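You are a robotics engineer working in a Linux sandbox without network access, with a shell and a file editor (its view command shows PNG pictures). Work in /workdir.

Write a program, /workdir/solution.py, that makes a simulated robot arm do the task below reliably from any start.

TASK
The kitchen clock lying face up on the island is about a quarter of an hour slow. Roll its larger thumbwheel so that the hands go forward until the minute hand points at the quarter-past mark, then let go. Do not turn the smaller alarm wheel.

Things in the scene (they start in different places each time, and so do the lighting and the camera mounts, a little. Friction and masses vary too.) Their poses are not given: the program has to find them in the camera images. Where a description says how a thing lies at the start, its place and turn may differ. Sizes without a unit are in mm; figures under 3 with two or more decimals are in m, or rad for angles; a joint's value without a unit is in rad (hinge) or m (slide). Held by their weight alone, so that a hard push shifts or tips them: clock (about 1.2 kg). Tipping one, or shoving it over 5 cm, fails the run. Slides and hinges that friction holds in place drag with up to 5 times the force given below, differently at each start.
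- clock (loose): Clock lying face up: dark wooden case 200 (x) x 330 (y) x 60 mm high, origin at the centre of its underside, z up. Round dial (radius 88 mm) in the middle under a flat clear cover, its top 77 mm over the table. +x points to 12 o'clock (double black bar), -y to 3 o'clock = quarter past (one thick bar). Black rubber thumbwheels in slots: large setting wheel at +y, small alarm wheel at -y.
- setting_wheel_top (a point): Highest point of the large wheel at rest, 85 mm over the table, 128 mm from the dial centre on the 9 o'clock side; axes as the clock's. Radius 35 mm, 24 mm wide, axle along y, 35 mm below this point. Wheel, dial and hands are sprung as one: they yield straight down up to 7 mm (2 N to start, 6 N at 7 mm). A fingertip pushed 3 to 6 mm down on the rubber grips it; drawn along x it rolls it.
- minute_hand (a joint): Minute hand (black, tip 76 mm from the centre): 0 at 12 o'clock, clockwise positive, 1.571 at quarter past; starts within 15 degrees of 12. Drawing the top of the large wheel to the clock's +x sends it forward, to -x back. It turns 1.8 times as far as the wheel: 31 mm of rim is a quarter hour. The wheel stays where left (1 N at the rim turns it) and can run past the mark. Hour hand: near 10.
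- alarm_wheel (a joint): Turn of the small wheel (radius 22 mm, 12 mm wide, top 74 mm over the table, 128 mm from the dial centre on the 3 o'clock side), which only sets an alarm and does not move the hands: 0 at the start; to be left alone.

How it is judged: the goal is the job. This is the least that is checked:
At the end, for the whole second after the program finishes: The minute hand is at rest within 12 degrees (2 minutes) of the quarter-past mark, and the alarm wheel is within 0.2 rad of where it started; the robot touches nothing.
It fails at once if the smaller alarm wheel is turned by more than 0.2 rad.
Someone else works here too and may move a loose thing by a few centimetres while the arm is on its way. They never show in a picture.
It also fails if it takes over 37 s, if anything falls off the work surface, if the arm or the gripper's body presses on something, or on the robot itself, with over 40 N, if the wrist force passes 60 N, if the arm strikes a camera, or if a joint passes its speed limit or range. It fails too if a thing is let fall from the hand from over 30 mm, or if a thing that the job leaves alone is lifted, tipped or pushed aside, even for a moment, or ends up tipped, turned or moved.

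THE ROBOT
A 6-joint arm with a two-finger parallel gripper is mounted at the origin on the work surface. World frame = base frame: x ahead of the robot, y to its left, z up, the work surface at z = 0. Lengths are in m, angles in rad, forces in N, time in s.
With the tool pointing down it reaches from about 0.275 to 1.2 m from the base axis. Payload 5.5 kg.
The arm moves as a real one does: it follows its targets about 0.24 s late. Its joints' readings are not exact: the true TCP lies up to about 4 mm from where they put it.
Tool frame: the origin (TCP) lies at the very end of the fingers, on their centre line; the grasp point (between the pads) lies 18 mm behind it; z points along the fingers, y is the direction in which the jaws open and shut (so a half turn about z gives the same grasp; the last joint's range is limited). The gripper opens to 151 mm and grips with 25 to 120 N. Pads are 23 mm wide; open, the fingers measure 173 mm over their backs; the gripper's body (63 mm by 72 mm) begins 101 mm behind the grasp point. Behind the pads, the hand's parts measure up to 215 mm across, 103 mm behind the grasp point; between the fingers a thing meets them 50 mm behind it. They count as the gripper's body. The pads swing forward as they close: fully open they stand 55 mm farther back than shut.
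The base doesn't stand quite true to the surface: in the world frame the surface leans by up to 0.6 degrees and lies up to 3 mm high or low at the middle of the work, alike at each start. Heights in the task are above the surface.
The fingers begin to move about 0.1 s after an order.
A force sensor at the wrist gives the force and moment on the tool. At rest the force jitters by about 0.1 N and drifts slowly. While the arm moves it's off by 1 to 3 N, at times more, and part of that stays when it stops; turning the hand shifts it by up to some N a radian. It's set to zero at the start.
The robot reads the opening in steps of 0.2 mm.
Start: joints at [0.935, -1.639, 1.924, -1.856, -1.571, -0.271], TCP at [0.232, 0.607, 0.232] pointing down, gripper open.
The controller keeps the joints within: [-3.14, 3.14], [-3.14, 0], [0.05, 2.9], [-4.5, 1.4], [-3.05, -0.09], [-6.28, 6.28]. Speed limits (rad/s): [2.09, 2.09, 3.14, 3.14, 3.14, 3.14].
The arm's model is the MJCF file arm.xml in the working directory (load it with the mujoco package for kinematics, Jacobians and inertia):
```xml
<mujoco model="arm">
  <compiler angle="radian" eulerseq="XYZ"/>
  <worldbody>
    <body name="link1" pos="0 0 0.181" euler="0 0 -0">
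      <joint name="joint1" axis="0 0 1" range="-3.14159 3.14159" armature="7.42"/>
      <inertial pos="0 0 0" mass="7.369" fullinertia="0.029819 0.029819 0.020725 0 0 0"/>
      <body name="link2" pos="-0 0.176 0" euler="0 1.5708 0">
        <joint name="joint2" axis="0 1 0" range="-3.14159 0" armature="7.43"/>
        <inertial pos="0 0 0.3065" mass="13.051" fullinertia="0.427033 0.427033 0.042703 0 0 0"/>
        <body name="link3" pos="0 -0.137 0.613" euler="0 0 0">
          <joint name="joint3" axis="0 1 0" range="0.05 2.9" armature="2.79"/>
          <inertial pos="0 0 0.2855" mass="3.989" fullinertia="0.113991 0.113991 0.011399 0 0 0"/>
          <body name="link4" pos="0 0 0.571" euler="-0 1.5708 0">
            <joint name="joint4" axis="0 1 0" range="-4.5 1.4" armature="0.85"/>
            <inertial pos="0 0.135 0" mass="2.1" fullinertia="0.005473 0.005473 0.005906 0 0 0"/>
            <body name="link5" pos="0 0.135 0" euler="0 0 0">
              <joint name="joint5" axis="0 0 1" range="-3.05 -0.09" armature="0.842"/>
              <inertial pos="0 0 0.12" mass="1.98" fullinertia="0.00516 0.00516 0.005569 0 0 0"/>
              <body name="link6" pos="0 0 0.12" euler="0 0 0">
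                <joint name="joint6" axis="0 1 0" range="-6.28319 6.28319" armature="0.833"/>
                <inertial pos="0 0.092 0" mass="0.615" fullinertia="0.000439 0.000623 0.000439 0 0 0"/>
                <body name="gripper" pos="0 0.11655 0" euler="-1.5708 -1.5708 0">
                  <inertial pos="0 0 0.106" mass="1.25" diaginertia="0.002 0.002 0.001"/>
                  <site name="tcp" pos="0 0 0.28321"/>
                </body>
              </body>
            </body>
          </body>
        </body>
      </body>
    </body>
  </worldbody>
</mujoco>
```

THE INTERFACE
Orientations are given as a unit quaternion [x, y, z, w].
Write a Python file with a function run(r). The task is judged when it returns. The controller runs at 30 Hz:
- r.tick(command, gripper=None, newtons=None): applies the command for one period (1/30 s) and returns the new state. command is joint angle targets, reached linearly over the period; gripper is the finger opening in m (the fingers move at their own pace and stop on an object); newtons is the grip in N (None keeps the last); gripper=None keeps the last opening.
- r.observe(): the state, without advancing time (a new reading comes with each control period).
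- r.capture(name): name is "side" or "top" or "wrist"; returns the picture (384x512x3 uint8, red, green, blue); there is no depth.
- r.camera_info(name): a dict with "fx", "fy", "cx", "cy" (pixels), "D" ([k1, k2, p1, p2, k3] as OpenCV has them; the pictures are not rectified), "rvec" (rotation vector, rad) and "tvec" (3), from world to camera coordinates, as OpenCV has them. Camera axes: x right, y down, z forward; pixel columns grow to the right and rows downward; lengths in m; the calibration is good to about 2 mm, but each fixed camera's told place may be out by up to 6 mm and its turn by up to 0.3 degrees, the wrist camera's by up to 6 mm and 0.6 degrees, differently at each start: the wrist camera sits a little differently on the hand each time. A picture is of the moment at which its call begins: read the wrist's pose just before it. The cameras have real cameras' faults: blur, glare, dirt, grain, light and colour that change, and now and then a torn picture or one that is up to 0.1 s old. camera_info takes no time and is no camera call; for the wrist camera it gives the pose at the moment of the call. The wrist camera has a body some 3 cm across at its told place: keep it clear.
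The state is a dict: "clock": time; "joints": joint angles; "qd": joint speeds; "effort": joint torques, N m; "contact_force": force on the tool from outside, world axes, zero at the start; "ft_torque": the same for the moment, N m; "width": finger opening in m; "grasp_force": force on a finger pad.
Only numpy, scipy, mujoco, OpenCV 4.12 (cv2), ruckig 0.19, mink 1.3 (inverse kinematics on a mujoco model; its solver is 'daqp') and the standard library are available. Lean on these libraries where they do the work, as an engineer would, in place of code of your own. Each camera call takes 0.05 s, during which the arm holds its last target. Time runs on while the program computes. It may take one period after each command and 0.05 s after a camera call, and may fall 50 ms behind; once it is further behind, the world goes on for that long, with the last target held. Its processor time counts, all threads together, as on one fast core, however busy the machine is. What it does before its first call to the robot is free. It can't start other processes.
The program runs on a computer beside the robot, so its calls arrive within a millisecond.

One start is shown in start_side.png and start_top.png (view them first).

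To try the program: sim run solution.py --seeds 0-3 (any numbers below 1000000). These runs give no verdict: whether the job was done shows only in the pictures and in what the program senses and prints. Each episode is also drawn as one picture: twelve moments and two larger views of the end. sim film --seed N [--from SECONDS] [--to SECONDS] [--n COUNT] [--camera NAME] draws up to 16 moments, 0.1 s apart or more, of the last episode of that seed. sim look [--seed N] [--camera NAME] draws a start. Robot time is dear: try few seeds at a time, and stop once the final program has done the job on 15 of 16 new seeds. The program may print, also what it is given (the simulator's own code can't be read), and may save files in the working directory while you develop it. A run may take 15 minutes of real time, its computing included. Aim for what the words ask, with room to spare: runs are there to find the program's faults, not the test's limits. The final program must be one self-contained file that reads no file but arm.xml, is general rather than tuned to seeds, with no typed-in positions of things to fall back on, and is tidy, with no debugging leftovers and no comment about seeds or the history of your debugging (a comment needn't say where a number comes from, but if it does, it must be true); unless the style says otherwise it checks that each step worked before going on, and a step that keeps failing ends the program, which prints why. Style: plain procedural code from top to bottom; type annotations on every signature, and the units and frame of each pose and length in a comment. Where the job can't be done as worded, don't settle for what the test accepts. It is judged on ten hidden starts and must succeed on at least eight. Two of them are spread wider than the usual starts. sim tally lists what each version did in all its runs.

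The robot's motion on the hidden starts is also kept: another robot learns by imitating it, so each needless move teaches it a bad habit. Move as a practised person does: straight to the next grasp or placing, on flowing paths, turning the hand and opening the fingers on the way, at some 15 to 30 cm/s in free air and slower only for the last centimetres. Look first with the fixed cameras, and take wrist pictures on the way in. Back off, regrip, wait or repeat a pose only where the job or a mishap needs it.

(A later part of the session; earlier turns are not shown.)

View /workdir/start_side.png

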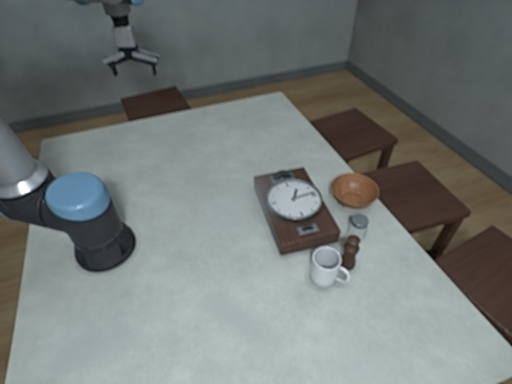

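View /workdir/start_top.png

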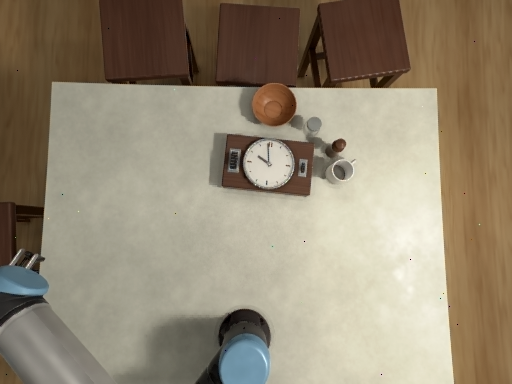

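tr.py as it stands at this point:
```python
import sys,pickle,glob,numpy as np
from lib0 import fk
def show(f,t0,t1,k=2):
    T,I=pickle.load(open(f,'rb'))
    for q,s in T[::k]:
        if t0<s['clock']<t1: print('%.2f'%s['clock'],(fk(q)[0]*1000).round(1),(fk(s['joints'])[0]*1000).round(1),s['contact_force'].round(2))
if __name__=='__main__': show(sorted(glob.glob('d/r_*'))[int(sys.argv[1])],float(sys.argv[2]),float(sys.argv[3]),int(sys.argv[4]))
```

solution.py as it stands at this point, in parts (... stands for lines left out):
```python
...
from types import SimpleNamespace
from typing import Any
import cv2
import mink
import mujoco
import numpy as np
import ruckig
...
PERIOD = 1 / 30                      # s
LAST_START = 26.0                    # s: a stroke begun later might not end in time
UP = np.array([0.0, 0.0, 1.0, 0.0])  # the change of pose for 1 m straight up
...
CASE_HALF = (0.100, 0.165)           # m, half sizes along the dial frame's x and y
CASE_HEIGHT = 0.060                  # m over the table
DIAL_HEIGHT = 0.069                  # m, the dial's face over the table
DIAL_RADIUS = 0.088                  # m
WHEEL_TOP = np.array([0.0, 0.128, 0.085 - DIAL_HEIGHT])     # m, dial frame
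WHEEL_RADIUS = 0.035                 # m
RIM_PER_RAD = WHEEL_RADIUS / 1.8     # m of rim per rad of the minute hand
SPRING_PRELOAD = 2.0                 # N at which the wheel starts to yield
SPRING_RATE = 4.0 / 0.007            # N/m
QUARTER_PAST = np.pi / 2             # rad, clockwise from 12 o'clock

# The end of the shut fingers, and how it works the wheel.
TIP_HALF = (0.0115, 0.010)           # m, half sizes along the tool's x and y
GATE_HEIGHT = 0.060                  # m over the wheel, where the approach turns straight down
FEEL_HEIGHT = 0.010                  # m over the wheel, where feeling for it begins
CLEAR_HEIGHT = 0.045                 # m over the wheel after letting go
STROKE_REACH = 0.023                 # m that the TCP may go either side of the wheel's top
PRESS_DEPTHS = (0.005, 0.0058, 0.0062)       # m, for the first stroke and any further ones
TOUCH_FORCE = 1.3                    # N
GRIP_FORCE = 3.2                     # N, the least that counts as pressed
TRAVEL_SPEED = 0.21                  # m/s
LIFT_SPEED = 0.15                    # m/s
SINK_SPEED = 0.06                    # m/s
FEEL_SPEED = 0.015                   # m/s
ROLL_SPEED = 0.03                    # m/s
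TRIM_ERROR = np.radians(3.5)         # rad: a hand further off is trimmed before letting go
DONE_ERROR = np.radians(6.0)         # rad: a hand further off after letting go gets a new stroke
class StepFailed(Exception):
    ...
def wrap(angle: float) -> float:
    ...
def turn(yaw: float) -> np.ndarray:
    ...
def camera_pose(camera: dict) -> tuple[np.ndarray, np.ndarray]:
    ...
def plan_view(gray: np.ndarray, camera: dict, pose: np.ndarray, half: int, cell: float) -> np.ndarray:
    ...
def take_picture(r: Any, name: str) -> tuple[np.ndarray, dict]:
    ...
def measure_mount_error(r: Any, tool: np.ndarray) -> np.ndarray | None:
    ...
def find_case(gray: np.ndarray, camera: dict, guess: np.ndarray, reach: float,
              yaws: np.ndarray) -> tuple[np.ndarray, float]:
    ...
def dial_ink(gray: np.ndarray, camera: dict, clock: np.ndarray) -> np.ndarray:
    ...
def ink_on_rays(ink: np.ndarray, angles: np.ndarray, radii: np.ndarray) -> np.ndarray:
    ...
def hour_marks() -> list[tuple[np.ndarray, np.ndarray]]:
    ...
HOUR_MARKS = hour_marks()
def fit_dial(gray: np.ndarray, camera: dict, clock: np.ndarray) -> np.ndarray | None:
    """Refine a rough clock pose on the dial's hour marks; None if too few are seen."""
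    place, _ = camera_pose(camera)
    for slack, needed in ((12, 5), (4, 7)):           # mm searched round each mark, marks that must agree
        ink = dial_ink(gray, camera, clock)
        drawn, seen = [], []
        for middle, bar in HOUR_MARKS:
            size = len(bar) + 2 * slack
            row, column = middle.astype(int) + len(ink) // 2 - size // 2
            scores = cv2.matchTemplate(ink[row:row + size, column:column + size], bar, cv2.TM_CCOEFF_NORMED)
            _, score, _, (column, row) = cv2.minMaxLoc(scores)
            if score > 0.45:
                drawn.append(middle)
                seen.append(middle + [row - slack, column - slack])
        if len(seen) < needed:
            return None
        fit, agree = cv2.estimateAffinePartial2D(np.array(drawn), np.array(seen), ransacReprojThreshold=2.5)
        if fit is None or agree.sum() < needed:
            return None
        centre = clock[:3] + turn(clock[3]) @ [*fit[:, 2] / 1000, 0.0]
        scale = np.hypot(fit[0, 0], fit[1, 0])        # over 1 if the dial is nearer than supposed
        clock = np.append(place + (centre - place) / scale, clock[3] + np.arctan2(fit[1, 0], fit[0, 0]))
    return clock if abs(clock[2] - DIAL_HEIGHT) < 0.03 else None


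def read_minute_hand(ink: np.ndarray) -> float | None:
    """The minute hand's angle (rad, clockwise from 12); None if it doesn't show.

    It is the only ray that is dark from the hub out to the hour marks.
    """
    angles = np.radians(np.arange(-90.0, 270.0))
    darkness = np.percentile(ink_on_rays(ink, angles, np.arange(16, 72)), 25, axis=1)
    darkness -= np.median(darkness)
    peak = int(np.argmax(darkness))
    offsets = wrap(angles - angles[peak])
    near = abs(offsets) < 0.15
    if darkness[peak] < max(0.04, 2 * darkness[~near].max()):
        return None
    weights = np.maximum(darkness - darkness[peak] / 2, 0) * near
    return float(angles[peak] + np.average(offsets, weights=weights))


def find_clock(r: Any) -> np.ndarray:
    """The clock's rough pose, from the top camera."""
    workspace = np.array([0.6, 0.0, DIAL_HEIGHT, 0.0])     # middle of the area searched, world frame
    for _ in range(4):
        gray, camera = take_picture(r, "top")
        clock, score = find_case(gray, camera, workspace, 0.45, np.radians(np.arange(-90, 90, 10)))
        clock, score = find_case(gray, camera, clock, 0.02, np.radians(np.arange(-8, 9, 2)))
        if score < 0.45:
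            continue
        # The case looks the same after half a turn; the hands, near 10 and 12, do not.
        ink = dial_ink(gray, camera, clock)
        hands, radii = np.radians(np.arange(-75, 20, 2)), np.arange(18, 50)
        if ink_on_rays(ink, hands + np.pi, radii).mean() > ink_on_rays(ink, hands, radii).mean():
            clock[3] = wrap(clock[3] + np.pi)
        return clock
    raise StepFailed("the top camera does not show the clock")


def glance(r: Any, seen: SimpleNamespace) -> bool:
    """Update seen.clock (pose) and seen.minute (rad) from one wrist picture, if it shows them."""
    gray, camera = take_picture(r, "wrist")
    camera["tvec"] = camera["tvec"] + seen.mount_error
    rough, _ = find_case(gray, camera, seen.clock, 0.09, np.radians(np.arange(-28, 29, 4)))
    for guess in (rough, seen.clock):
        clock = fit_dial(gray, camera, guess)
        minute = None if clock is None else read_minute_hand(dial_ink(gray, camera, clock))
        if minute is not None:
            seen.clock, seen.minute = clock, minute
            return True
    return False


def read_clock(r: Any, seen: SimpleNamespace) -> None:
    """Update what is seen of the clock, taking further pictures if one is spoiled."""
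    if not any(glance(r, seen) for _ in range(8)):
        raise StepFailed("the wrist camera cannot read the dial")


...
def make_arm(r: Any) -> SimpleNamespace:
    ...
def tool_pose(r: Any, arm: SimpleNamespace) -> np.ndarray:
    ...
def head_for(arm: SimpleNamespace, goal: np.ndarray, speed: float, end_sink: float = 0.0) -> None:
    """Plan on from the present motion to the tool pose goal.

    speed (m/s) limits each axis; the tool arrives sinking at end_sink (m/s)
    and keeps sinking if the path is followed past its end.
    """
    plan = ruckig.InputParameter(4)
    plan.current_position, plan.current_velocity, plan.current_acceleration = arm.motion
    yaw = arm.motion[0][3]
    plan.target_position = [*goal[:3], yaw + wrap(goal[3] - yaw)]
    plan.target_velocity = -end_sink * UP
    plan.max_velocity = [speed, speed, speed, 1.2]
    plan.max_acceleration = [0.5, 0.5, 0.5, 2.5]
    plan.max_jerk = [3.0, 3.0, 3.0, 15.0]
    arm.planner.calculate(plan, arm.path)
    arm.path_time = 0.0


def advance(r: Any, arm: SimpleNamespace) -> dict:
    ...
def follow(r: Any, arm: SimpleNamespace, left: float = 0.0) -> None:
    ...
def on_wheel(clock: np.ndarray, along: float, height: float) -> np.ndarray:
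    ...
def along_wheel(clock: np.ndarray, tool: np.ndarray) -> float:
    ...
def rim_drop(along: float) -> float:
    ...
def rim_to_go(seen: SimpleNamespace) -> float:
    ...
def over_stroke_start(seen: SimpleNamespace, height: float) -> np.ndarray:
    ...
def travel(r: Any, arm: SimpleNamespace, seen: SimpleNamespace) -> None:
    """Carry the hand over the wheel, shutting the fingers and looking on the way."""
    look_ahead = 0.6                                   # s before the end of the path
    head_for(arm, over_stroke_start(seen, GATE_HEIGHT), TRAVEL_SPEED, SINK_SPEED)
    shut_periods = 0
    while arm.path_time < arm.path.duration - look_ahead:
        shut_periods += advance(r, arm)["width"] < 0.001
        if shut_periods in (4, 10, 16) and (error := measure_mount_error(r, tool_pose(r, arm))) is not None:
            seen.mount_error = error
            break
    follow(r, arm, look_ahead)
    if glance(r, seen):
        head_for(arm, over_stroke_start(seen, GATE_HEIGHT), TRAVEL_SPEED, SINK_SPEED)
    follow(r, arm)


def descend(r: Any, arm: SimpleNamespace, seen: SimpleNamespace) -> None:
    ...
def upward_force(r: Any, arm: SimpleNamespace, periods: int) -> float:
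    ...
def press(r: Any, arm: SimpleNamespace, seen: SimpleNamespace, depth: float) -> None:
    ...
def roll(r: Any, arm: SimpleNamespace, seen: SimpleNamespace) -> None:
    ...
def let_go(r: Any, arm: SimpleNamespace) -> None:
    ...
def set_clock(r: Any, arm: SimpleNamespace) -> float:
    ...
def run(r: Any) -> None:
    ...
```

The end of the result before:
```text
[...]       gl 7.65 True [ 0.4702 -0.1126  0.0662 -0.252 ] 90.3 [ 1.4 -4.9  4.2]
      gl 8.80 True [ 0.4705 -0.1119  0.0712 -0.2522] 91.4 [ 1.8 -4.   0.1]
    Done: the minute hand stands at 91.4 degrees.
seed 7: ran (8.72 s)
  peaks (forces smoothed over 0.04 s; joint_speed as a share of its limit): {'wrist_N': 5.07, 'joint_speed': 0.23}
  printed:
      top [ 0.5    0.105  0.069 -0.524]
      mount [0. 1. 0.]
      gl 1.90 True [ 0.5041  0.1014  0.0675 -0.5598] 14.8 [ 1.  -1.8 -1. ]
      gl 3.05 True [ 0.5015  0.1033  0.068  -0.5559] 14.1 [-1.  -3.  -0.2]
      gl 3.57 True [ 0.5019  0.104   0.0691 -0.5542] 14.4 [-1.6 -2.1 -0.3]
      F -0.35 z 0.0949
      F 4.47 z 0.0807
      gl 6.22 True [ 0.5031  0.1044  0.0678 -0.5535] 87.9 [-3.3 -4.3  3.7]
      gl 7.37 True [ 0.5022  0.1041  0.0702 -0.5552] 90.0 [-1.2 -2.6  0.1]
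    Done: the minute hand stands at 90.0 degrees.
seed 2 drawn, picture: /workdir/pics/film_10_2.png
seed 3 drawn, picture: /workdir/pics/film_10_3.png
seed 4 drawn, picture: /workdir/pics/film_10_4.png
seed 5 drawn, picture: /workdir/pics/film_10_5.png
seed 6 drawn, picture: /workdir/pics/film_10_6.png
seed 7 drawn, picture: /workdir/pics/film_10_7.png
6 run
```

```bash
cd /workdir; cat > t4.py <<'E'
import pickle,glob,cv2,numpy as np,sys
R=[]
for f in sorted(glob.glob('d/r_*'))[int(sys.argv[1]):]:
    T,I=pickle.load(open(f,'rb'))
    W=[i for i in I if i[0]=='wrist']; print(f,[round(w[2]['clock'],2) for w in W])
    R.append(np.hstack([W[k][3][60:290,200:500,::-1] for k in (1,2,3,4,-1)]))
cv2.imwrite('m.png',np.vstack(R))
E
python t4.py -6
```

View /workdir/m.png

```text
d/r_1799217129110.pkl [1.22, 2.47, 3.62, 4.17, 6.68, 7.83]
d/r_1799217129329.pkl [1.22, 1.73, 2.88, 3.47, 6.25, 6.3, 6.35, 7.5]
d/r_1799217129519.pkl [1.22, 2.37, 3.48, 4.07, 6.92, 8.07]
d/r_1799217129787.pkl [1.22, 2.9, 4.55, 4.97, 6.52, 6.57, 6.62, 6.67, 6.72, 6.77, 6.82, 6.87]
d/r_1799217136515.pkl [1.22, 1.9, 3.05, 3.57, 6.22, 7.37]
d/r_1799217136519.pkl [1.22, 2.9, 3.98, 4.5, 7.65, 8.8]
```

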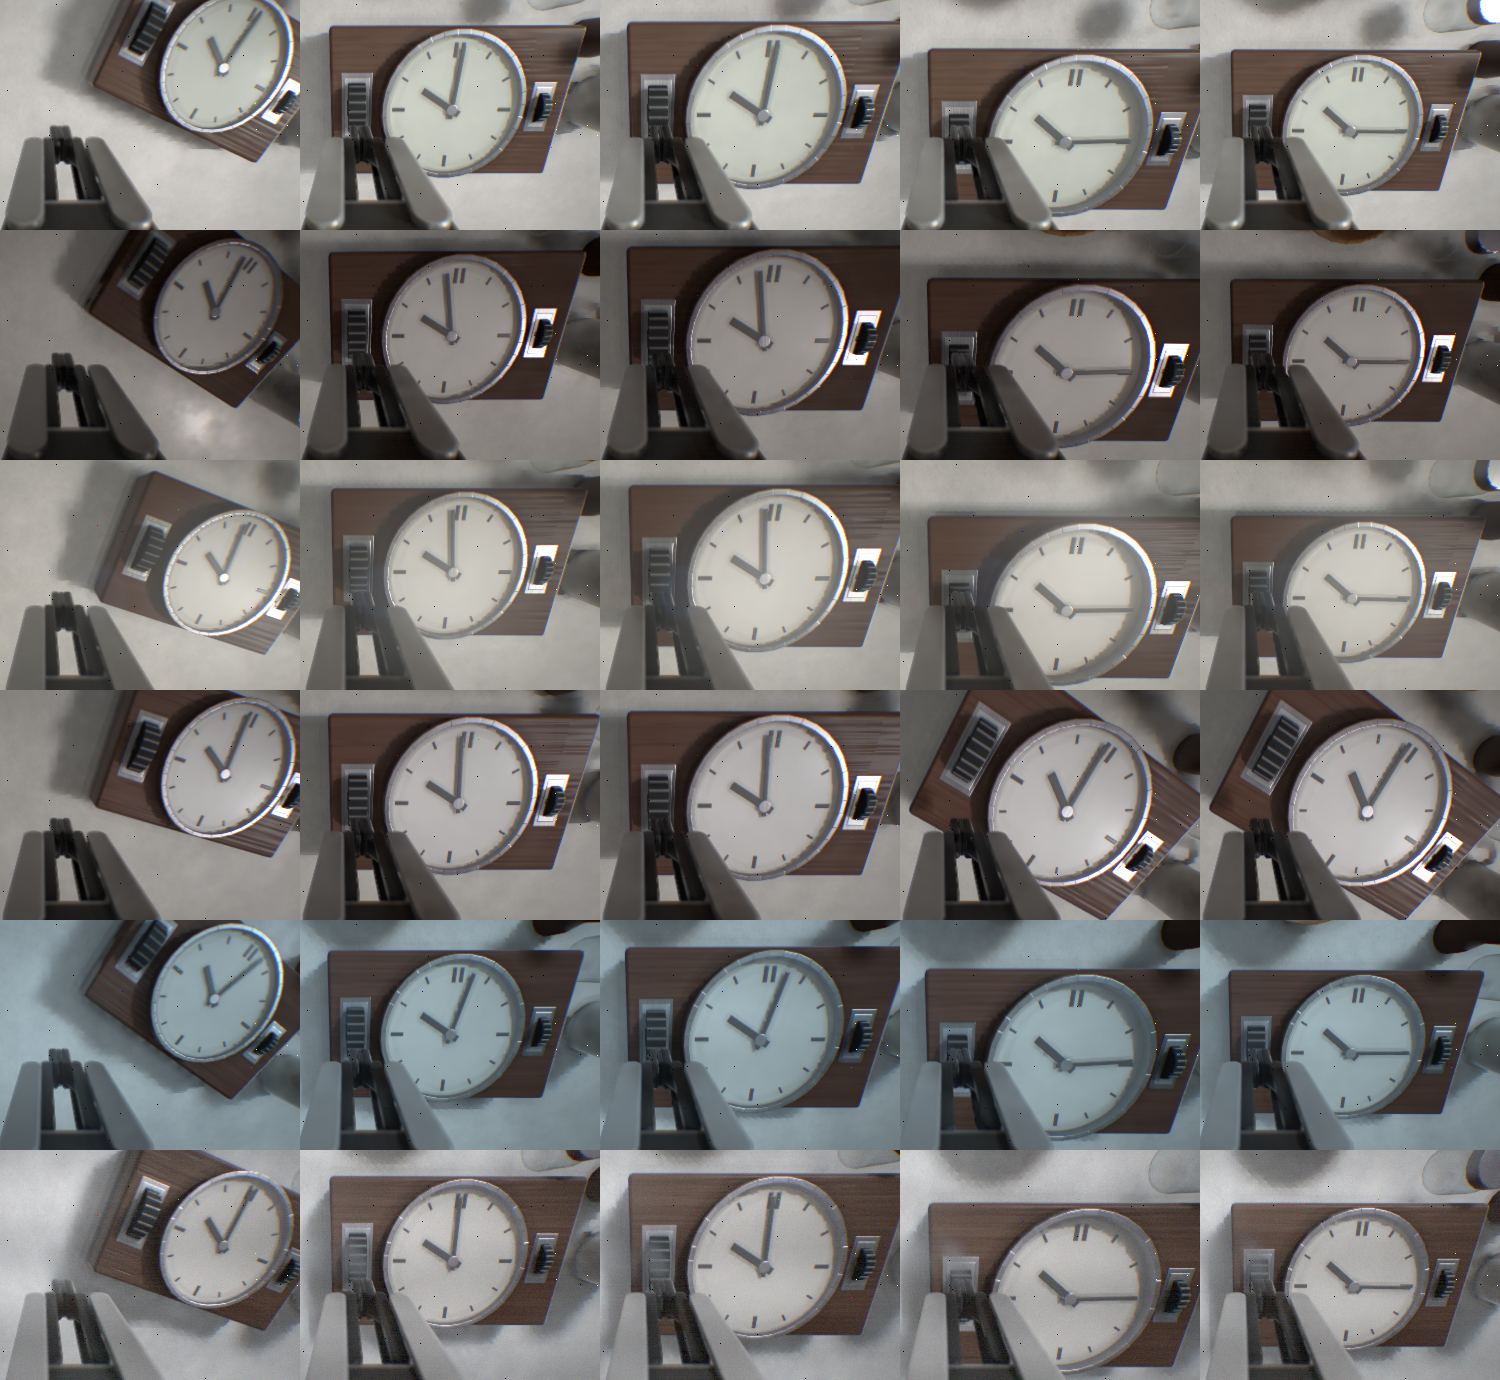

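```bash
cd /workdir; python - <<'E'
s=open('solution.py').read()
s=s.replace('''QUARTER_PAST = np.pi / 2 ''','''HOUR_HAND = np.radians(-57.0)        # rad, clockwise from 12 o'clock, give or take a few degrees
QUARTER_PAST = np.pi / 2 ''')
s=s.replace('''GATE_HEIGHT = 0.060 ''','''HAND_OUTLINE = np.array([[220, 198], [308, 198], [420, 384], [180, 384]])     # pixels, wrist picture
GATE_HEIGHT = 0.060 ''',1)
s=s.replace("for slack, needed in ((12, 5), (4, 7)):           # mm searched round each mark, marks that must agree","needed = 5                                        # marks that must agree\n    for slack in (12, 4):                             # mm searched round each mark")
s=s.replace('''def find_clock(''','''def hour_hand_fits(ink: np.ndarray, minute: float) -> bool:
    """Whether the hour hand is near 10, as it is not if the fit is whole hour marks out.

    minute is the minute hand's angle (rad, clockwise from 12).
    """
    angles = minute + np.radians(np.arange(20.0, 340.0))
    darkness = np.percentile(ink_on_rays(ink, angles, np.arange(16, 44)), 25, axis=1)
    offsets = wrap(angles - angles[np.argmax(darkness)])
    weights = np.maximum(darkness - darkness.max() / 2, 0) * (abs(offsets) < 0.3) + 1e-9
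    hour = angles[np.argmax(darkness)] + np.average(offsets, weights=weights)
    global LASTH; LASTH=np.degrees(wrap(hour))
    return abs(wrap(hour - HOUR_HAND)) < np.radians(14)


def find_clock(''')
a=s.index('    rough, _ = find_case(gray, camera, seen.clock'); b=s.index('def read_clock')
s=s[:a]+'''    without_hand = cv2.fillConvexPoly(gray.copy(), HAND_OUTLINE, 0.7 * float(gray[:200].mean()))
    rough, _ = find_case(without_hand, camera, seen.clock, 0.09, np.radians(np.arange(-28, 29, 4)))
    for guess in (seen.clock, rough):
        clock = fit_dial(gray, camera, guess)
        if clock is None:
            continue
        ink = dial_ink(gray, camera, clock)
        minute = read_minute_hand(ink)
        if minute is not None and hour_hand_fits(ink, minute):
            seen.clock, seen.minute = clock, minute
            return True
    return False


'''+s[b:]
open('solution.py','w').write(s)
E
cat > t5.py <<'E'
import solution as S, pickle,glob,cv2,numpy as np,sys,time
from types import SimpleNamespace as NS
class F:
    def __init__(s,c,im): s.c=c; s.im=im
    def camera_info(s,n): return s.c
    def capture(s,n): return s.im
rng=np.random.default_rng(0)
def degrade(im):
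    x=im.astype(np.float32); x=cv2.GaussianBlur(x,(0,0),rng.uniform(.3,1.6))
    Y,X=np.mgrid[:384,:512]
    for k in range(2):
        cx,cy,sg=rng.uniform(280,440),rng.uniform(100,260),rng.uniform(8,35); b=np.exp(-((X-cx)**2+(Y-cy)**2)/2/sg**2)[...,None]
        x=x+b*rng.uniform(0,130) if k else x*(1-b*rng.uniform(0,.5))
    x=x*rng.uniform(.5,1.25); return np.clip(x+rng.normal(0,rng.uniform(1,6),x.shape),0,255).astype(np.uint8)
tot={}; inks=[]
for f in sorted(glob.glob('d/r_*'))[int(sys.argv[1]):]:
    T,I=pickle.load(open(f,'rb')); c0=S.find_clock(F(I[[i[0] for i in I].index('top')][1],I[[i[0] for i in I].index('top')][3]))
    seen=NS(clock=c0,minute=0,mount_error=np.zeros(3)); row=[]
    for n,c,st,im in I:
        if n!='wrist' or st['clock']<1.5: continue
        ok=S.glance(F(c,im),seen); row.append('%s%.0f/%.0f'%('' if ok else 'X',np.degrees(seen.minute),getattr(S,'LASTH',0)))
        if abs(seen.minute-1.57)<.1 and 5<st['clock'] and st['contact_force'][2]>3: last=S.dial_ink(cv2.cvtColor(im,7).astype(np.float32),c,seen.clock)
        if not ok: continue
        for mode in ('moved','degr','both'):
          for k in range(3):
            g=seen.clock+(np.r_[rng.uniform(-.04,.04,2),rng.uniform(-.006,.006),rng.uniform(-.3,.3)] if mode!='degr' else np.r_[rng.uniform(-.004,.004,3),0.02])
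            s2=NS(clock=g,minute=0,mount_error=np.zeros(3)); o=S.glance(F(c,im if mode=='moved' else degrade(im)),s2)
            e=s2.clock-seen.clock
            res='none' if not o else 'ok' if np.linalg.norm(e[:2])<.004 and abs(e[2])<.007 and abs(e[3])<.05 and abs(s2.minute-seen.minute)<.06 else 'BAD'
            if res=='BAD': print('   bad',mode,round(st['clock'],1),e.round(4),np.degrees(s2.minute-seen.minute).round(1))
            tot[mode,res]=tot.get((mode,res),0)+1
    print(' '.join(row)); inks.append(last)
print(sorted(tot.items()))
inks=inks[-8:]; cv2.imwrite('m.png',np.clip(np.vstack([np.hstack(inks[:4]),np.hstack(inks[-4:])])*500,0,255))
E
python t5.py 0; python tr.py 5 2.7 5.2 2
```

View /workdir/m.png

```text
-5/-60 -5/-60 -5/-60 -5/-59 4/-59 28/-57 53/-55 77/-53 89/-52 90/-52
-2/-59 -2/-61 -3/-61 -2/-60 13/-59 36/-57 59/-55 82/-53 91/-52 92/-52
3/-59 2/-60 3/-59 89/-53 91/-52
-12/-60 -13/-61 -13/-61 89/-53 90/-53 90/-52 91/-52
-8/-60 -9/-60 -9/-61 91/-53 92/-51
-6/-60 -6/-60 -6/-60 -6/-60 -6/-60 -6/-60 -6/-59 -6/-60 -6/-60 -6/-60 -6/-60
15/-58 14/-59 15/-58 88/-52 90/-52
-0/-59 -1/-60 -2/-60 90/-52 91/-52
[(('both', 'none'), 32), (('both', 'ok'), 142), (('degr', 'none'), 2), (('degr', 'ok'), 172), (('moved', 'none'), 26), (('moved', 'ok'), 148)]
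2.73 [560.3 115.8 167.8] [529.9 165.7 173.8] [ 1.22 -0.66  0.09]
2.80 [569.4 101.8 166.1] [538.9 151.7 172.1] [ 0.35 -1.92 -0.86]
2.87 [578.5  87.8 164.4] [548.  137.7 170.5] [ 0.58 -1.67 -0.94]
2.98 [587.5  73.9 162.8] [563.3 113.9 167.7] [ 0.85 -2.14 -0.82]
3.05 [596.1  60.3 161.4] [570.8 102.  166.2] [-0.29 -2.13 -0.39]
3.12 [603.4  48.2 160.1] [578.2  90.3 164.9] [-1.13 -0.91 -0.5 ]
3.18 [608.8  38.  158.8] [585.6  78.5 163.6] [-0.2  -1.14 -0.95]
3.25 [613.1  30.2 157.6] [592.6  66.9 162.3] [ 0.82 -2.51 -1.07]
3.32 [617.1  24.5 156.3] [598.9  56.2 161. ] [ 1.14 -2.92 -0.08]
3.38 [621.1  21.  155. ] [604.5  46.7 159.7] [-0.37 -2.73 -0.66]
3.45 [625.1  19.8 153.7] [609.6  38.7 158.3] [-0.38 -1.99 -0.5 ]
3.52 [628.9  20.2 152.4] [614.2  32.6 157.1] [-0.01 -1.92 -0.2 ]
3.58 [631.8  21.3 150.9] [618.5  28.2 155.7] [-0.52 -1.95 -0.39]
3.65 [633.2  22.3 148.2] [622.5  25.5 154.4] [ 0.48 -2.56  0.  ]
3.72 [633.5  22.6 144.5] [625.9  24.1 152.8] [ 0.46 -1.98  0.04]
3.78 [633.5  22.6 140.5] [628.4  23.3 150.6] [ 0.75 -1.9   0.29]
3.85 [633.5  22.6 136.7] [630.2  23.  148. ] [-0.11 -1.78 -0.33]
3.92 [633.5  22.6 133. ] [631.4  22.9 144.9] [ 0.73 -1.05  0.11]
3.98 [633.5  22.6 129.5] [632.2  22.7 141.6] [ 0.32 -1.87 -0.08]
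4.05 [633.5  22.6 126.1] [632.7  22.7 138.1] [-0.11 -1.86 -0.03]
4.12 [633.5  22.6 122.9] [633.   22.6 134.7] [ 0.36 -1.91 -0.09]
4.18 [633.5  22.6 119.8] [633.2  22.6 131.3] [ 0.61 -1.34 -1.  ]
4.25 [633.5  22.6 116.9] [633.3  22.6 128. ] [ 0.32 -1.71 -0.37]
4.32 [633.5  22.6 114.2] [633.4  22.6 124.7] [ 0.25 -1.67 -0.48]
4.38 [633.5  22.6 111.6] [633.4  22.6 121.7] [-0.34 -2.09 -0.26]
4.45 [633.5  22.6 109.1] [633.5  22.6 118.7] [-0.34 -1.66  0.15]
4.52 [633.5  22.6 106.8] [633.5  22.6 115.9] [-0.23 -1.32 -0.53]
4.63 [633.5  22.6 104.6] [633.5  22.6 111.4] [-0.21 -1.07 -0.48]
4.70 [633.1  22.6 102.1] [633.5  22.6 109.3] [ 0.13 -1.32  0.01]
4.77 [632.6  22.5  99. ] [633.4  22.6 107.2] [-0.36 -1.36 -0.45]
4.83 [632.   22.5  95.8] [633.3  22.5 105. ] [-0.05 -0.78 -0.45]
4.90 [631.5  22.5  93.6] [633.   22.5 102.5] [-0.33 -1.22 -0.55]
4.97 [631.3  22.4  92.3] [632.6  22.5  99.9] [-0.21 -1.54 -0.89]
5.08 [631.2  22.4  91.6] [631.9  22.5  96.2] [ 0.69 -2.04 -0.5 ]
5.15 [630.4  21.7  91.5] [631.7  22.5  94.7] [ 0.47 -1.6  -0.64]
[ WARN:0@18.000] global loadsave.cpp:1063 imwrite_ Unsupported depth image for selected encoder is fallbacked to CV_8U.
```

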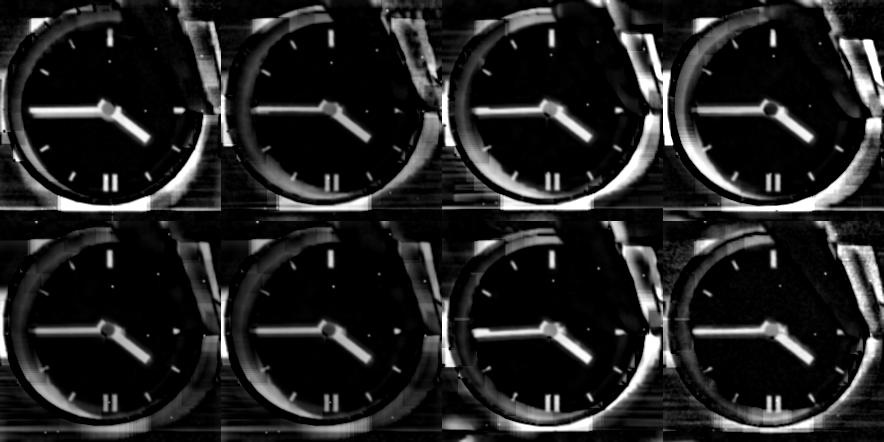

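```bash
cd /workdir; cat > t6.py <<'E'
import solution as S, numpy as np, ruckig,sys
from types import SimpleNamespace as NS
def sim(rng,ahead,gs,shift):
    arm=NS(planner=ruckig.Ruckig(4),path=ruckig.Trajectory(4),path_time=0,motion=(np.array([.232,.607,.232,1.2]),np.zeros(4),np.zeros(4))); P=[]
    def fol(left=0):
        while arm.path_time+1/60<arm.path.duration-left:
            arm.path_time+=1/30; arm.motion=tuple(np.array(p) for p in arm.path.at_time(arm.path_time)); P.append(arm.motion[0])
    g=np.array([rng.uniform(.4,.7),rng.uniform(-.05,.3),.085,rng.uniform(-.7,.7)]); D=[]
    S.head_for(arm,g+S.UP*.06,.21,gs); fol(ahead)
    g=g+np.r_[rng.uniform(-shift,shift,2),rng.uniform(-.006,.003),rng.uniform(-.04,.04)]
    S.head_for(arm,g+S.UP*.06,.21,gs); D.append(arm.path.duration); fol()
    S.head_for(arm,g+S.UP*.01,.06,.015); D.append(arm.path.duration); fol(.5)
    g=g+np.r_[rng.uniform(-.003,.003,3),rng.uniform(-.01,.01)]
    S.head_for(arm,g+S.UP*.01,.06,.015); D.append(arm.path.duration); fol()
    g=g+np.r_[rng.uniform(-.0015,.0015,3),rng.uniform(-.005,.005)]
    S.head_for(arm,g,.015,.015); D.append(arm.path.duration); fol()
    P=np.array(P); D.append(np.maximum(np.diff(P[:,2]),0).sum()*1000); D.append(max(0,(g[1]-P[:,1].min())*1000))
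    return D
for a in [(.6,.06,.012),(.6,.055,.012),(.8,.06,.012),(.8,.055,.012),(.8,.055,.04),(.9,.055,.04)]:
    rng=np.random.default_rng(0); D=np.array([sim(rng,*a) for _ in range(400)]); print(a); print(np.percentile(D,[50,90,100],axis=0).round(2))
E
python t6.py
cat > t7.py <<'E'
exec(open('t5.py').read().split('tot={}')[0])
for f in sorted(glob.glob('d/r_*'))[2:]:
    T,I=pickle.load(open(f,'rb')); seen=NS(clock=S.find_clock(F(I[0][1],I[0][3])),minute=0,mount_error=np.zeros(3))
    for n,c,st,im in I[2:7]:
        S.glance(F(c,im),seen); g=cv2.cvtColor(im,7).astype(np.float32); g=cv2.fillConvexPoly(g,S.HAND_OUTLINE,.7*float(g[:200].mean()))
        r,sc=S.find_case(g,c,seen.clock+[.02,.02,0,.1],.09,np.radians(np.arange(-28,29,4))); print(round(st['clock'],1),(r-seen.clock).round(3),round(sc,2))
E
python t7.py
```

```text
(0.6, 0.06, 0.012)
[[ 0.65  0.92  0.49  0.67  0.    1.19]
 [ 0.86  1.34  0.54  0.75  0.    5.37]
 [ 0.93  1.35  0.57  0.78  0.   11.59]]
(0.6, 0.055, 0.012)
[[ 0.65  0.93  0.5   0.68  0.    1.19]
 [ 0.86  0.94  0.54  0.75  0.    5.37]
 [ 0.93  0.94  0.56  0.78  0.   11.59]]
(0.8, 0.06, 0.012)
[[0.81 0.92 0.49 0.67 0.   0.6 ]
 [0.85 1.33 0.54 0.75 0.   2.5 ]
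 [0.87 1.35 0.57 0.78 0.   4.25]]
(0.8, 0.055, 0.012)
[[0.81 0.93 0.5  0.68 0.   0.6 ]
 [0.85 0.94 0.54 0.75 0.   2.5 ]
 [0.87 0.94 0.56 0.78 0.   4.25]]
(0.8, 0.055, 0.04)
[[0.86 0.93 0.5  0.67 0.   0.6 ]
 [0.96 0.94 0.54 0.75 0.   2.5 ]
 [1.   0.94 0.56 0.78 0.   4.25]]
(0.9, 0.055, 0.04)
[[0.94 0.93 0.5  0.67 0.   0.6 ]
 [1.06 0.94 0.54 0.75 0.   2.5 ]
 [1.1  0.94 0.57 0.78 0.   4.25]]
2.5 [-0.006  0.001  0.     0.1  ] 0.45
3.6 [-0.001 -0.     0.     0.03 ] 0.5
4.2 [0.    0.005 0.    0.03 ] 0.46
6.7 [-0.001 -0.     0.     0.03 ] 0.49
7.8 [-0.001 -0.     0.     0.03 ] 0.49
1.7 [-0.     0.005  0.     0.03 ] 0.47
2.9 [ 0.003 -0.001  0.     0.03 ] 0.37
3.5 [ 0.003 -0.001  0.     0.03 ] 0.35
6.2 [ 0.003 -0.001  0.     0.03 ] 0.34
6.3 [ 0.003 -0.001  0.     0.03 ] 0.33
2.4 [0.002 0.003 0.    0.03 ] 0.29
3.5 [0.002 0.003 0.    0.1  ] 0.36
4.1 [0.002 0.003 0.    0.1  ] 0.34
6.9 [ 0.008 -0.011  0.     0.1  ] 0.36
8.1 [ 0.008 -0.011  0.     0.1  ] 0.36
2.9 [0.    0.005 0.    0.03 ] 0.25
4.5 [0.    0.005 0.    0.03 ] 0.31
5.0 [ 0.   -0.    0.    0.03] 0.3
6.5 [ 0.    -0.     0.     0.379] 0.25
6.6 [ 0.    -0.     0.     0.379] 0.25
1.9 [-0.005  0.004  0.     0.1  ] 0.47
3.0 [0.    0.002 0.    0.03 ] 0.51
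3.6 [0.    0.002 0.    0.03 ] 0.51
6.2 [0.    0.002 0.    0.03 ] 0.48
7.4 [0.    0.002 0.    0.03 ] 0.49
2.9 [-0.003  0.003  0.     0.03 ] 0.57
4.0 [-0.004 -0.002  0.     0.03 ] 0.55
4.5 [-0.004 -0.002  0.     0.03 ] 0.54
7.7 [-0.004 -0.002  0.     0.03 ] 0.53
8.8 [-0.004 -0.002  0.     0.03 ] 0.54
```

```bash
cd /workdir; python - <<'E'
s=open('solution.py').read()
s=s.replace("    global LASTH; LASTH=np.degrees(wrap(hour))\n","")
a=s.index('def hour_hand_fits'); b=s.index('def find_clock')
s=s[:a]+'''def hour_hand_fits(ink: np.ndarray, minute: float) -> bool:
    """Whether the hour hand is near 10, as it is not if the fit is whole hour marks out.

    minute is the minute hand's angle (rad, clockwise from 12).
    """
    angles = minute + np.radians(np.arange(20.0, 340.0))
    darkness = np.percentile(ink_on_rays(ink, angles, np.arange(16, 44)), 25, axis=1)
    hour = middle_of_peak(angles, darkness)
    return abs(wrap(hour - HOUR_AT_TWELVE - minute / 12)) < np.radians(14)


'''+s[b:]
a=s.index('def read_minute_hand'); b=s.index('def hour_hand_fits')
s=s[:a]+'''def middle_of_peak(angles: np.ndarray, darkness: np.ndarray) -> float:
    """The angle (rad) at the middle of the darkest bunch of rays."""
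    peak = angles[np.argmax(darkness)]
    offsets = wrap(angles - peak)
    dark = (darkness >= darkness.max() / 2) & (abs(offsets) < 0.25)
    return float(peak + np.average(offsets[dark], weights=darkness[dark] + 1e-9))


def read_minute_hand(ink: np.ndarray) -> float | None:
    """The minute hand's angle (rad, clockwise from 12); None if it doesn't stand out.

    It is the only ray that is dark from the hub out to the hour marks.
    """
    angles = np.radians(np.arange(-90.0, 270.0))
    darkness = np.percentile(ink_on_rays(ink, angles, np.arange(16, 72)), 25, axis=1)
    darkness -= np.median(darkness)
    minute = middle_of_peak(angles, darkness)
    elsewhere = darkness[abs(wrap(angles - minute)) > 0.17].max()
    return minute if darkness.max() > max(0.04, 2 * elsewhere) else None


'''+s[b:]
s=s.replace("HOUR_HAND = np.radians(-57.0)        # rad, clockwise from 12 o'clock, give or take a few degrees","HOUR_AT_TWELVE = np.radians(-60.0)   # rad, the hour hand's angle when the minute hand is at 12")
a=s.index('def glance'); b=s.index('def read_clock')
s=s[:a]+'''def clock_guesses(gray: np.ndarray, camera: dict, last: np.ndarray) -> Iterator[np.ndarray]:
    """Rough clock poses to try on a wrist picture: the last one, then where it may have been moved."""
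    yield last
    without_hand = cv2.fillConvexPoly(gray.copy(), HAND_OUTLINE, 0.7 * float(gray[:HAND_OUTLINE[0, 1]].mean()))
    found, _ = find_case(without_hand, camera, last, 0.09, np.radians(np.arange(-28, 29, 7)))
    yield found
    for turned in (0.0, 0.15, -0.15, 0.3, -0.3, 0.45, -0.45):      # rad
        yield np.append(found[:3], last[3] + turned)


def glance(r: Any, seen: SimpleNamespace) -> bool:
    """Update seen.clock (pose) and seen.minute (rad) from one wrist picture, if it shows them."""
    gray, camera = take_picture(r, "wrist")
    camera["tvec"] = camera["tvec"] + seen.mount_error
    for guess in clock_guesses(gray, camera, seen.clock):
        clock = fit_dial(gray, camera, guess)
        if clock is None:
            continue
        ink = dial_ink(gray, camera, clock)
        minute = read_minute_hand(ink)
        if minute is not None and hour_hand_fits(ink, minute):
            seen.clock, seen.minute = clock, minute
            return True
    return False


'''+s[b:]
s=s.replace("from types import","from collections.abc import Iterator\nfrom types import")
s=s.replace("look_ahead = 0.6 ","look_ahead = 0.8 ")
s=s.replace("plan.max_velocity = [speed, speed, speed, 1.2]","plan.max_velocity = [speed, speed, 1.1 * speed, 1.2]     # slack in z, for arriving or starting at that speed")
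open('solution.py','w').write(s)
E
python t5.py 0 2>&1 | tail -12; sed -i 's/^for a in .*/for a in [(.8,.06,.012),(.8,.06,.04)]:/' t6.py; python t6.py
for s in $(seq 100 129); do sim look --seed $s --camera top; done | sed 's/picture: //' > looks.txt
cat > t8.py <<'E'
exec(open('t5.py').read().split('tot={}')[0])
c=pickle.load(open(glob.glob('d/p0*')[0],'rb'))['top'][0]; O=[]
for f in open('looks.txt').read().split():
    im=cv2.imread(f)[...,::-1].copy(); k=S.find_clock(F(c,im)); g=cv2.cvtColor(im,7).astype(np.float32)
    sc=S.find_case(g,c,k,.01,[0.])[1]; ink=S.dial_ink(g,c,k); h,rr=np.radians(np.arange(-75,20,2)),np.arange(18,50)
    print(k.round(3),round(sc,2),S.ink_on_rays(ink,h,rr).mean().round(3),S.ink_on_rays(ink,h+np.pi,rr).mean().round(3))
    O.append(S.plan_view(im[...,::-1],c,k,100,.0025)[::-1,::-1])
cv2.imwrite('m.png',np.vstack([np.hstack(O[i:i+6]) for i in range(0,30,6)]))
E
python t8.py
```

View /workdir/m.png

```text
[ WARN:0@14.091] global loadsave.cpp:1063 imwrite_ Unsupported depth image for selected encoder is fallbacked to CV_8U.
-5/0 -5/0 -6/0 -5/0 4/0 28/0 52/0 77/0 89/0 89/0
-2/0 -2/0 -3/0 -2/0 13/0 36/0 59/0 82/0 91/0 92/0
3/0 2/0 3/0 89/0 91/0
-12/0 -13/0 -13/0 89/0 90/0 90/0 91/0
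-8/0 -9/0 -9/0 91/0 92/0
-6/0 -6/0 -6/0 -6/0 -6/0 -6/0 -6/0 -6/0 -6/0 -6/0 -6/0
15/0 14/0 15/0 88/0 90/0
-0/0 -2/0 -2/0 90/0 91/0
[(('both', 'none'), 10), (('both', 'ok'), 164), (('degr', 'none'), 1), (('degr', 'ok'), 173), (('moved', 'none'), 8), (('moved', 'ok'), 166)]
(0.8, 0.06, 0.012)
[[0.81 0.86 0.5  0.62 0.   0.6 ]
 [0.85 0.87 0.54 0.68 0.   2.5 ]
 [0.87 0.88 0.56 0.72 0.   4.25]]
(0.8, 0.06, 0.04)
[[0.86 0.86 0.5  0.61 0.   0.6 ]
 [0.96 0.87 0.54 0.68 0.   2.5 ]
 [1.   0.88 0.55 0.71 0.   4.25]]
[ 0.584  0.002  0.069 -0.733] 0.72 0.147 0.008
[ 0.6   -0.15   0.069 -0.349] 0.65 0.151 0.001
[ 0.59   0.045  0.069 -0.419] 0.75 0.143 0.002
[ 0.58   0.035  0.069 -0.524] 0.67 0.106 0.001
[ 0.545  0.085  0.069 -0.628] 0.76 0.161 0.002
[0.59  0.115 0.069 0.   ] 0.74 0.134 0.001
[ 0.582 -0.1    0.069 -0.384] 0.8 0.119 0.002
[0.605 0.02  0.069 0.663] 0.73 0.13 0.002
[ 0.57  -0.135  0.069  0.   ] 0.7 0.142 0.001
[0.46  0.054 0.069 0.105] 0.67 0.137 0.001
[ 0.64  -0.085  0.069  0.279] 0.72 0.134 0.001
[ 0.51  -0.01   0.069  0.279] 0.71 0.141 0.003
[ 0.482 -0.03   0.069 -0.349] 0.69 0.133 0.008
[ 0.45  -0.195  0.069 -0.105] 0.69 0.142 0.0
[ 0.525 -0.15   0.069  0.07 ] 0.68 0.144 0.003
[0.565 0.083 0.069 0.279] 0.73 0.132 0.017
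[ 0.57  -0.035  0.069  0.524] 0.73 0.106 0.01
[ 0.465 -0.085  0.069  0.14 ] 0.69 0.149 0.008
[ 0.63  -0.02   0.069 -0.279] 0.74 0.122 0.001
[ 0.519  0.057  0.069 -0.663] 0.8 0.132 0.001
[ 0.525 -0.105  0.069 -0.14 ] 0.71 0.139 0.014
[ 0.49  -0.005  0.069  0.244] 0.72 0.143 0.006
[ 0.6   -0.165  0.069  0.035] 0.72 0.15 0.001
[ 0.49  -0.11   0.069 -0.279] 0.7 0.071 0.014
[0.535 0.005 0.069 0.   ] 0.81 0.138 0.003
[ 0.518 -0.131  0.069 -0.524] 0.6 0.119 0.0
[0.61  0.105 0.069 0.942] 0.7 0.133 0.0
[0.535 0.01  0.069 0.209] 0.76 0.094 0.007
[ 0.67  -0.07   0.069  0.349] 0.7 0.144 0.002
[ 0.545 -0.003  0.069  0.419] 0.71 0.125 0.002
```

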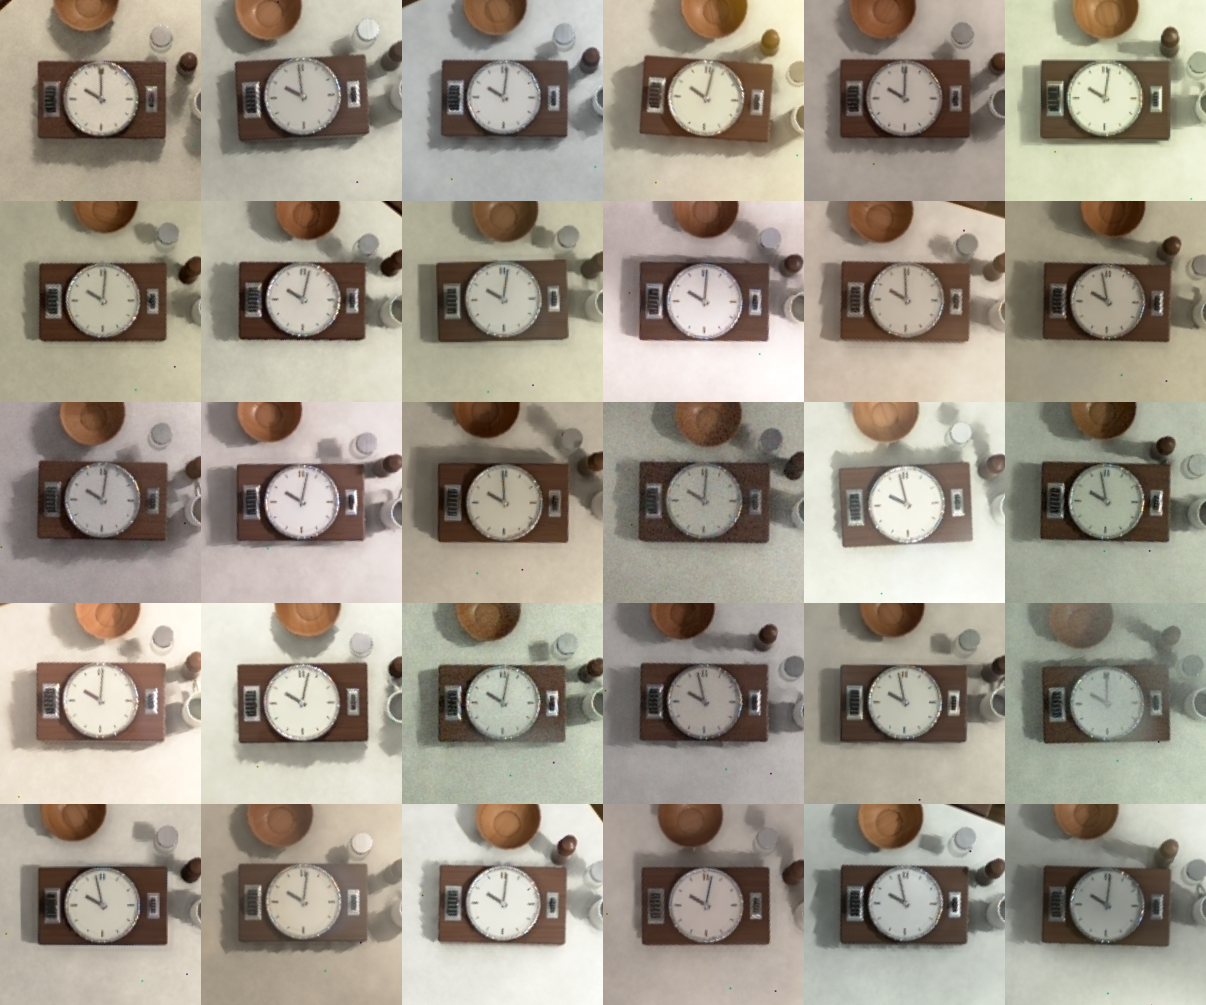

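```bash
cd /workdir; sed -i "s/if res=='BAD': print('   bad',mode/if res=='BAD' or (res,mode)==('none','moved'): print('  ',res,mode/" t5.py; python t5.py 0 2>&1 | grep -E 'none|BAD'; cat solution.py logwrap.py > dev.py; sim run dev.py --seeds 3-3; sim run dev.py --seeds 123-128
```

```text
   none moved 6.5 [-0.0064 -0.0285 -0.0037 -0.2716] 6.0
   none moved 6.7 [-0.0063 -0.0367 -0.0024 -0.2261] 5.9
   none moved 6.7 [-0.0267 -0.013  -0.0021 -0.2117] 5.9
   none moved 6.7 [-0.0331 -0.0227  0.0026 -0.2107] 5.9
   none moved 6.8 [-0.025   0.0081 -0.0019 -0.2046] 5.9
   none moved 6.8 [-0.0078  0.0224 -0.0006 -0.2966] 5.9
   none moved 6.9 [ 0.0126 -0.0057  0.0051 -0.2298] 5.5
   none moved 6.9 [ 0.0081  0.0056 -0.0018 -0.1605] 5.5
[(('both', 'none'), 10), (('both', 'ok'), 164), (('degr', 'none'), 1), (('degr', 'ok'), 173), (('moved', 'none'), 8), (('moved', 'ok'), 166)]
seed 3: ran (9.92 s)
  peaks (forces smoothed over 0.04 s; joint_speed as a share of its limit): {'wrist_N': 4.83, 'joint_speed': 0.23}
  printed:
      top [ 0.635 -0.11   0.069 -0.105]
      mount [2.2 0.  0. ]
      gl 2.70 True [ 0.6377 -0.1066  0.0678 -0.0967] -5.5 [ 0.9 -0.8 -1.9]
      gl 3.88 True [ 0.6366 -0.1057  0.0673 -0.0882] -6.0 [ 0.1 -1.4 -0.3]
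      gl 4.43 True [ 0.6364 -0.1059  0.0674 -0.0893] -6.2 [-0.2 -1.6 -0.3]
      F -0.40 z 0.0940
      F 3.75 z 0.0785
      gl 7.42 True [ 0.6361 -0.1062  0.0633 -0.0898] 90.4 [-0.5 -1.9  3.6]
      gl 8.57 True [ 0.6355 -0.1065  0.0656 -0.0958] 92.0 [ 0.2 -1.5 -0.9]
    Done: the minute hand stands at 92.0 degrees.
seed 3 drawn, picture: /workdir/pics/film_11_3.png
1 run
seed 123: ran (9.88 s)
  peaks (forces smoothed over 0.04 s; joint_speed as a share of its limit): {'wrist_N': 4.75, 'joint_speed': 0.24}
  printed:
      top [ 0.485 -0.105  0.069 -0.244]
      mount [1.1 1.  0. ]
      gl 2.67 True [ 0.483  -0.1147  0.0683 -0.2475] 1.2 [ 1.7 -2.   1. ]
      gl 3.92 True [ 0.4809 -0.1128  0.0687 -0.2427] 0.5 [ 2.9 -1.6  0.6]
      gl 4.47 True [ 0.4803 -0.1125  0.0686 -0.2418] 0.6 [ 2.2 -0.9 -0.6]
      F -0.34 z 0.0953
      F 3.81 z 0.0801
      gl 7.38 True [ 0.4805 -0.1128  0.0659 -0.237 ] 90.0 [ 2.  -2.4  3.2]
      gl 8.53 True [ 0.4798 -0.1136  0.067  -0.2418] 91.0 [ 2.7 -1.3  0.1]
    Done: the minute hand stands at 91.0 degrees.
seed 124: ran (9.05 s)
  peaks (forces smoothed over 0.04 s; joint_speed as a share of its limit): {'wrist_N': 4.8, 'joint_speed': 0.23}
  printed:
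      top [0.54  0.03  0.069 0.   ]
      mount [2.2 2.  0. ]
      gl 2.03 True [0.5294 0.0215 0.0604 0.0138] -10.1 [ 0.5 -1.4  0.8]
      gl 3.28 True [0.5259 0.0248 0.063  0.0173] -12.5 [-1.1 -2.4  0.5]
      gl 3.80 True [0.5254 0.0245 0.0633 0.0191] -13.1 [-1.4 -1.9 -0. ]
      F 0.06 z 0.0894
      F 3.52 z 0.0794
      gl 6.55 True [0.5254 0.025  0.0591 0.0227] 89.9 [-1.6 -2.9  4.3]
      gl 7.70 True [0.5251 0.0248 0.0628 0.0121] 91.0 [-1.2 -2.   0.4]
    Done: the minute hand stands at 91.0 degrees.
seed 125: ran (9.68 s)
  peaks (forces smoothed over 0.04 s; joint_speed as a share of its limit): {'wrist_N': 5.11, 'joint_speed': 0.24}
  printed:
      top [ 0.49  -0.115  0.069 -0.524]
      mount [4.4 0.  0. ]
      gl 2.77 True [ 0.4959 -0.1202  0.0675 -0.5438] 8.1 [ 0.8 -2.4  0.6]
      gl 4.02 True [ 0.495  -0.1191  0.0668 -0.5383] 7.1 [-0.9 -3.6  0.2]
      gl 4.57 True [ 0.4951 -0.1189  0.0671 -0.5353] 7.2 [-0.9 -4.   0.4]
      F 0.19 z 0.0934
      F 3.86 z 0.0795
      gl 7.18 True [ 0.4966 -0.1181  0.065  -0.5366] 89.7 [-1.7 -4.3  4.2]
      gl 8.33 True [ 0.4952 -0.1186  0.0678 -0.539 ] 91.1 [-1.  -3.7 -0.8]
    Done: the minute hand stands at 91.1 degrees.
seed 126: ran (8.65 s)
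  peaks (forces smoothed over 0.04 s; joint_speed as a share of its limit): {'wrist_N': 4.86, 'joint_speed': 0.23}
  printed:
      top [0.589 0.112 0.069 0.908]
      mount [0. 0. 0.]
      gl 1.93 True [0.5932 0.1192 0.0677 0.9203] 7.2 [ 1.1 -1.3 -0.5]
      gl 3.12 True [0.5916 0.1179 0.0654 0.9266] 6.0 [ 0.2 -0.5 -0. ]
      gl 3.70 True [0.5913 0.1178 0.0659 0.927 ] 5.9 [ 0.3 -0.3 -0.2]
      F 0.22 z 0.0918
      F 4.44 z 0.0804
      gl 6.15 True [0.5911 0.1184 0.0625 0.9292] 88.8 [-0.7  0.1  4.3]
      gl 7.30 True [0.5912 0.1174 0.0648 0.9252] 90.5 [ 0.  -0.2 -0. ]
    Done: the minute hand stands at 90.5 degrees.
seed 127: ran (8.75 s)
  peaks (forces smoothed over 0.04 s; joint_speed as a share of its limit): {'wrist_N': 4.79, 'joint_speed': 0.24}
  printed:
      top [0.54  0.01  0.069 0.244]
      mount [-1.1  0.   0. ]
      gl 2.17 True [ 0.5409 -0.0007  0.0572  0.2334] 12.7 [ 1.1  1.7 -0.6]
      gl 3.42 True [0.5382 0.0038 0.062  0.2389] 11.6 [ 2.1 -0.5 -0.3]
      gl 3.90 True [0.538  0.0035 0.062  0.2393] 11.7 [ 2.2 -0.7 -0.9]
      F -0.30 z 0.0884
      F 4.05 z 0.0796
      gl 6.25 True [0.5372 0.0026 0.0563 0.237 ] 86.9 [0.9 0.3 4.3]
      gl 7.40 True [0.5377 0.0038 0.0619 0.236 ] 89.6 [ 2.  -0.2 -0.3]
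    Done: the minute hand stands at 89.6 degrees.
seed 128: ran (9.78 s)
  peaks (forces smoothed over 0.04 s; joint_speed as a share of its limit): {'wrist_N': 5.41, 'joint_speed': 0.23}
  printed:
      top [ 0.645 -0.07   0.069  0.349]
      mount [ 5.4 -5.1  0. ]
      gl 2.57 True [ 0.6482 -0.0695  0.0659  0.3369] -12.2 [ 1.7 -0.8  0.8]
      gl 3.78 True [ 0.6477 -0.0681  0.0659  0.3394] -14.1 [ 1.6 -0.7  0.3]
      gl 4.33 True [ 0.6476 -0.0683  0.066   0.3422] -14.0 [ 1.2 -1.   0. ]
      F -0.36 z 0.0923
      F 4.30 z 0.0789
      gl 7.28 True [ 0.6477 -0.0682  0.0621  0.3424] 90.6 [0.4 0.7 4.3]
      gl 8.43 True [ 0.6472 -0.0686  0.0652  0.3381] 91.7 [ 0.9 -1.3 -0.4]
    Done: the minute hand stands at 91.7 degrees.
seed 123 drawn, picture: /workdir/pics/film_17_123.png
seed 124 drawn, picture: /workdir/pics/film_17_124.png
seed 125 drawn, picture: /workdir/pics/film_17_125.png
seed 126 drawn, picture: /workdir/pics/film_17_126.png
seed 127 drawn, picture: /workdir/pics/film_17_127.png
seed 128 drawn, picture: /workdir/pics/film_17_128.png
6 run
```

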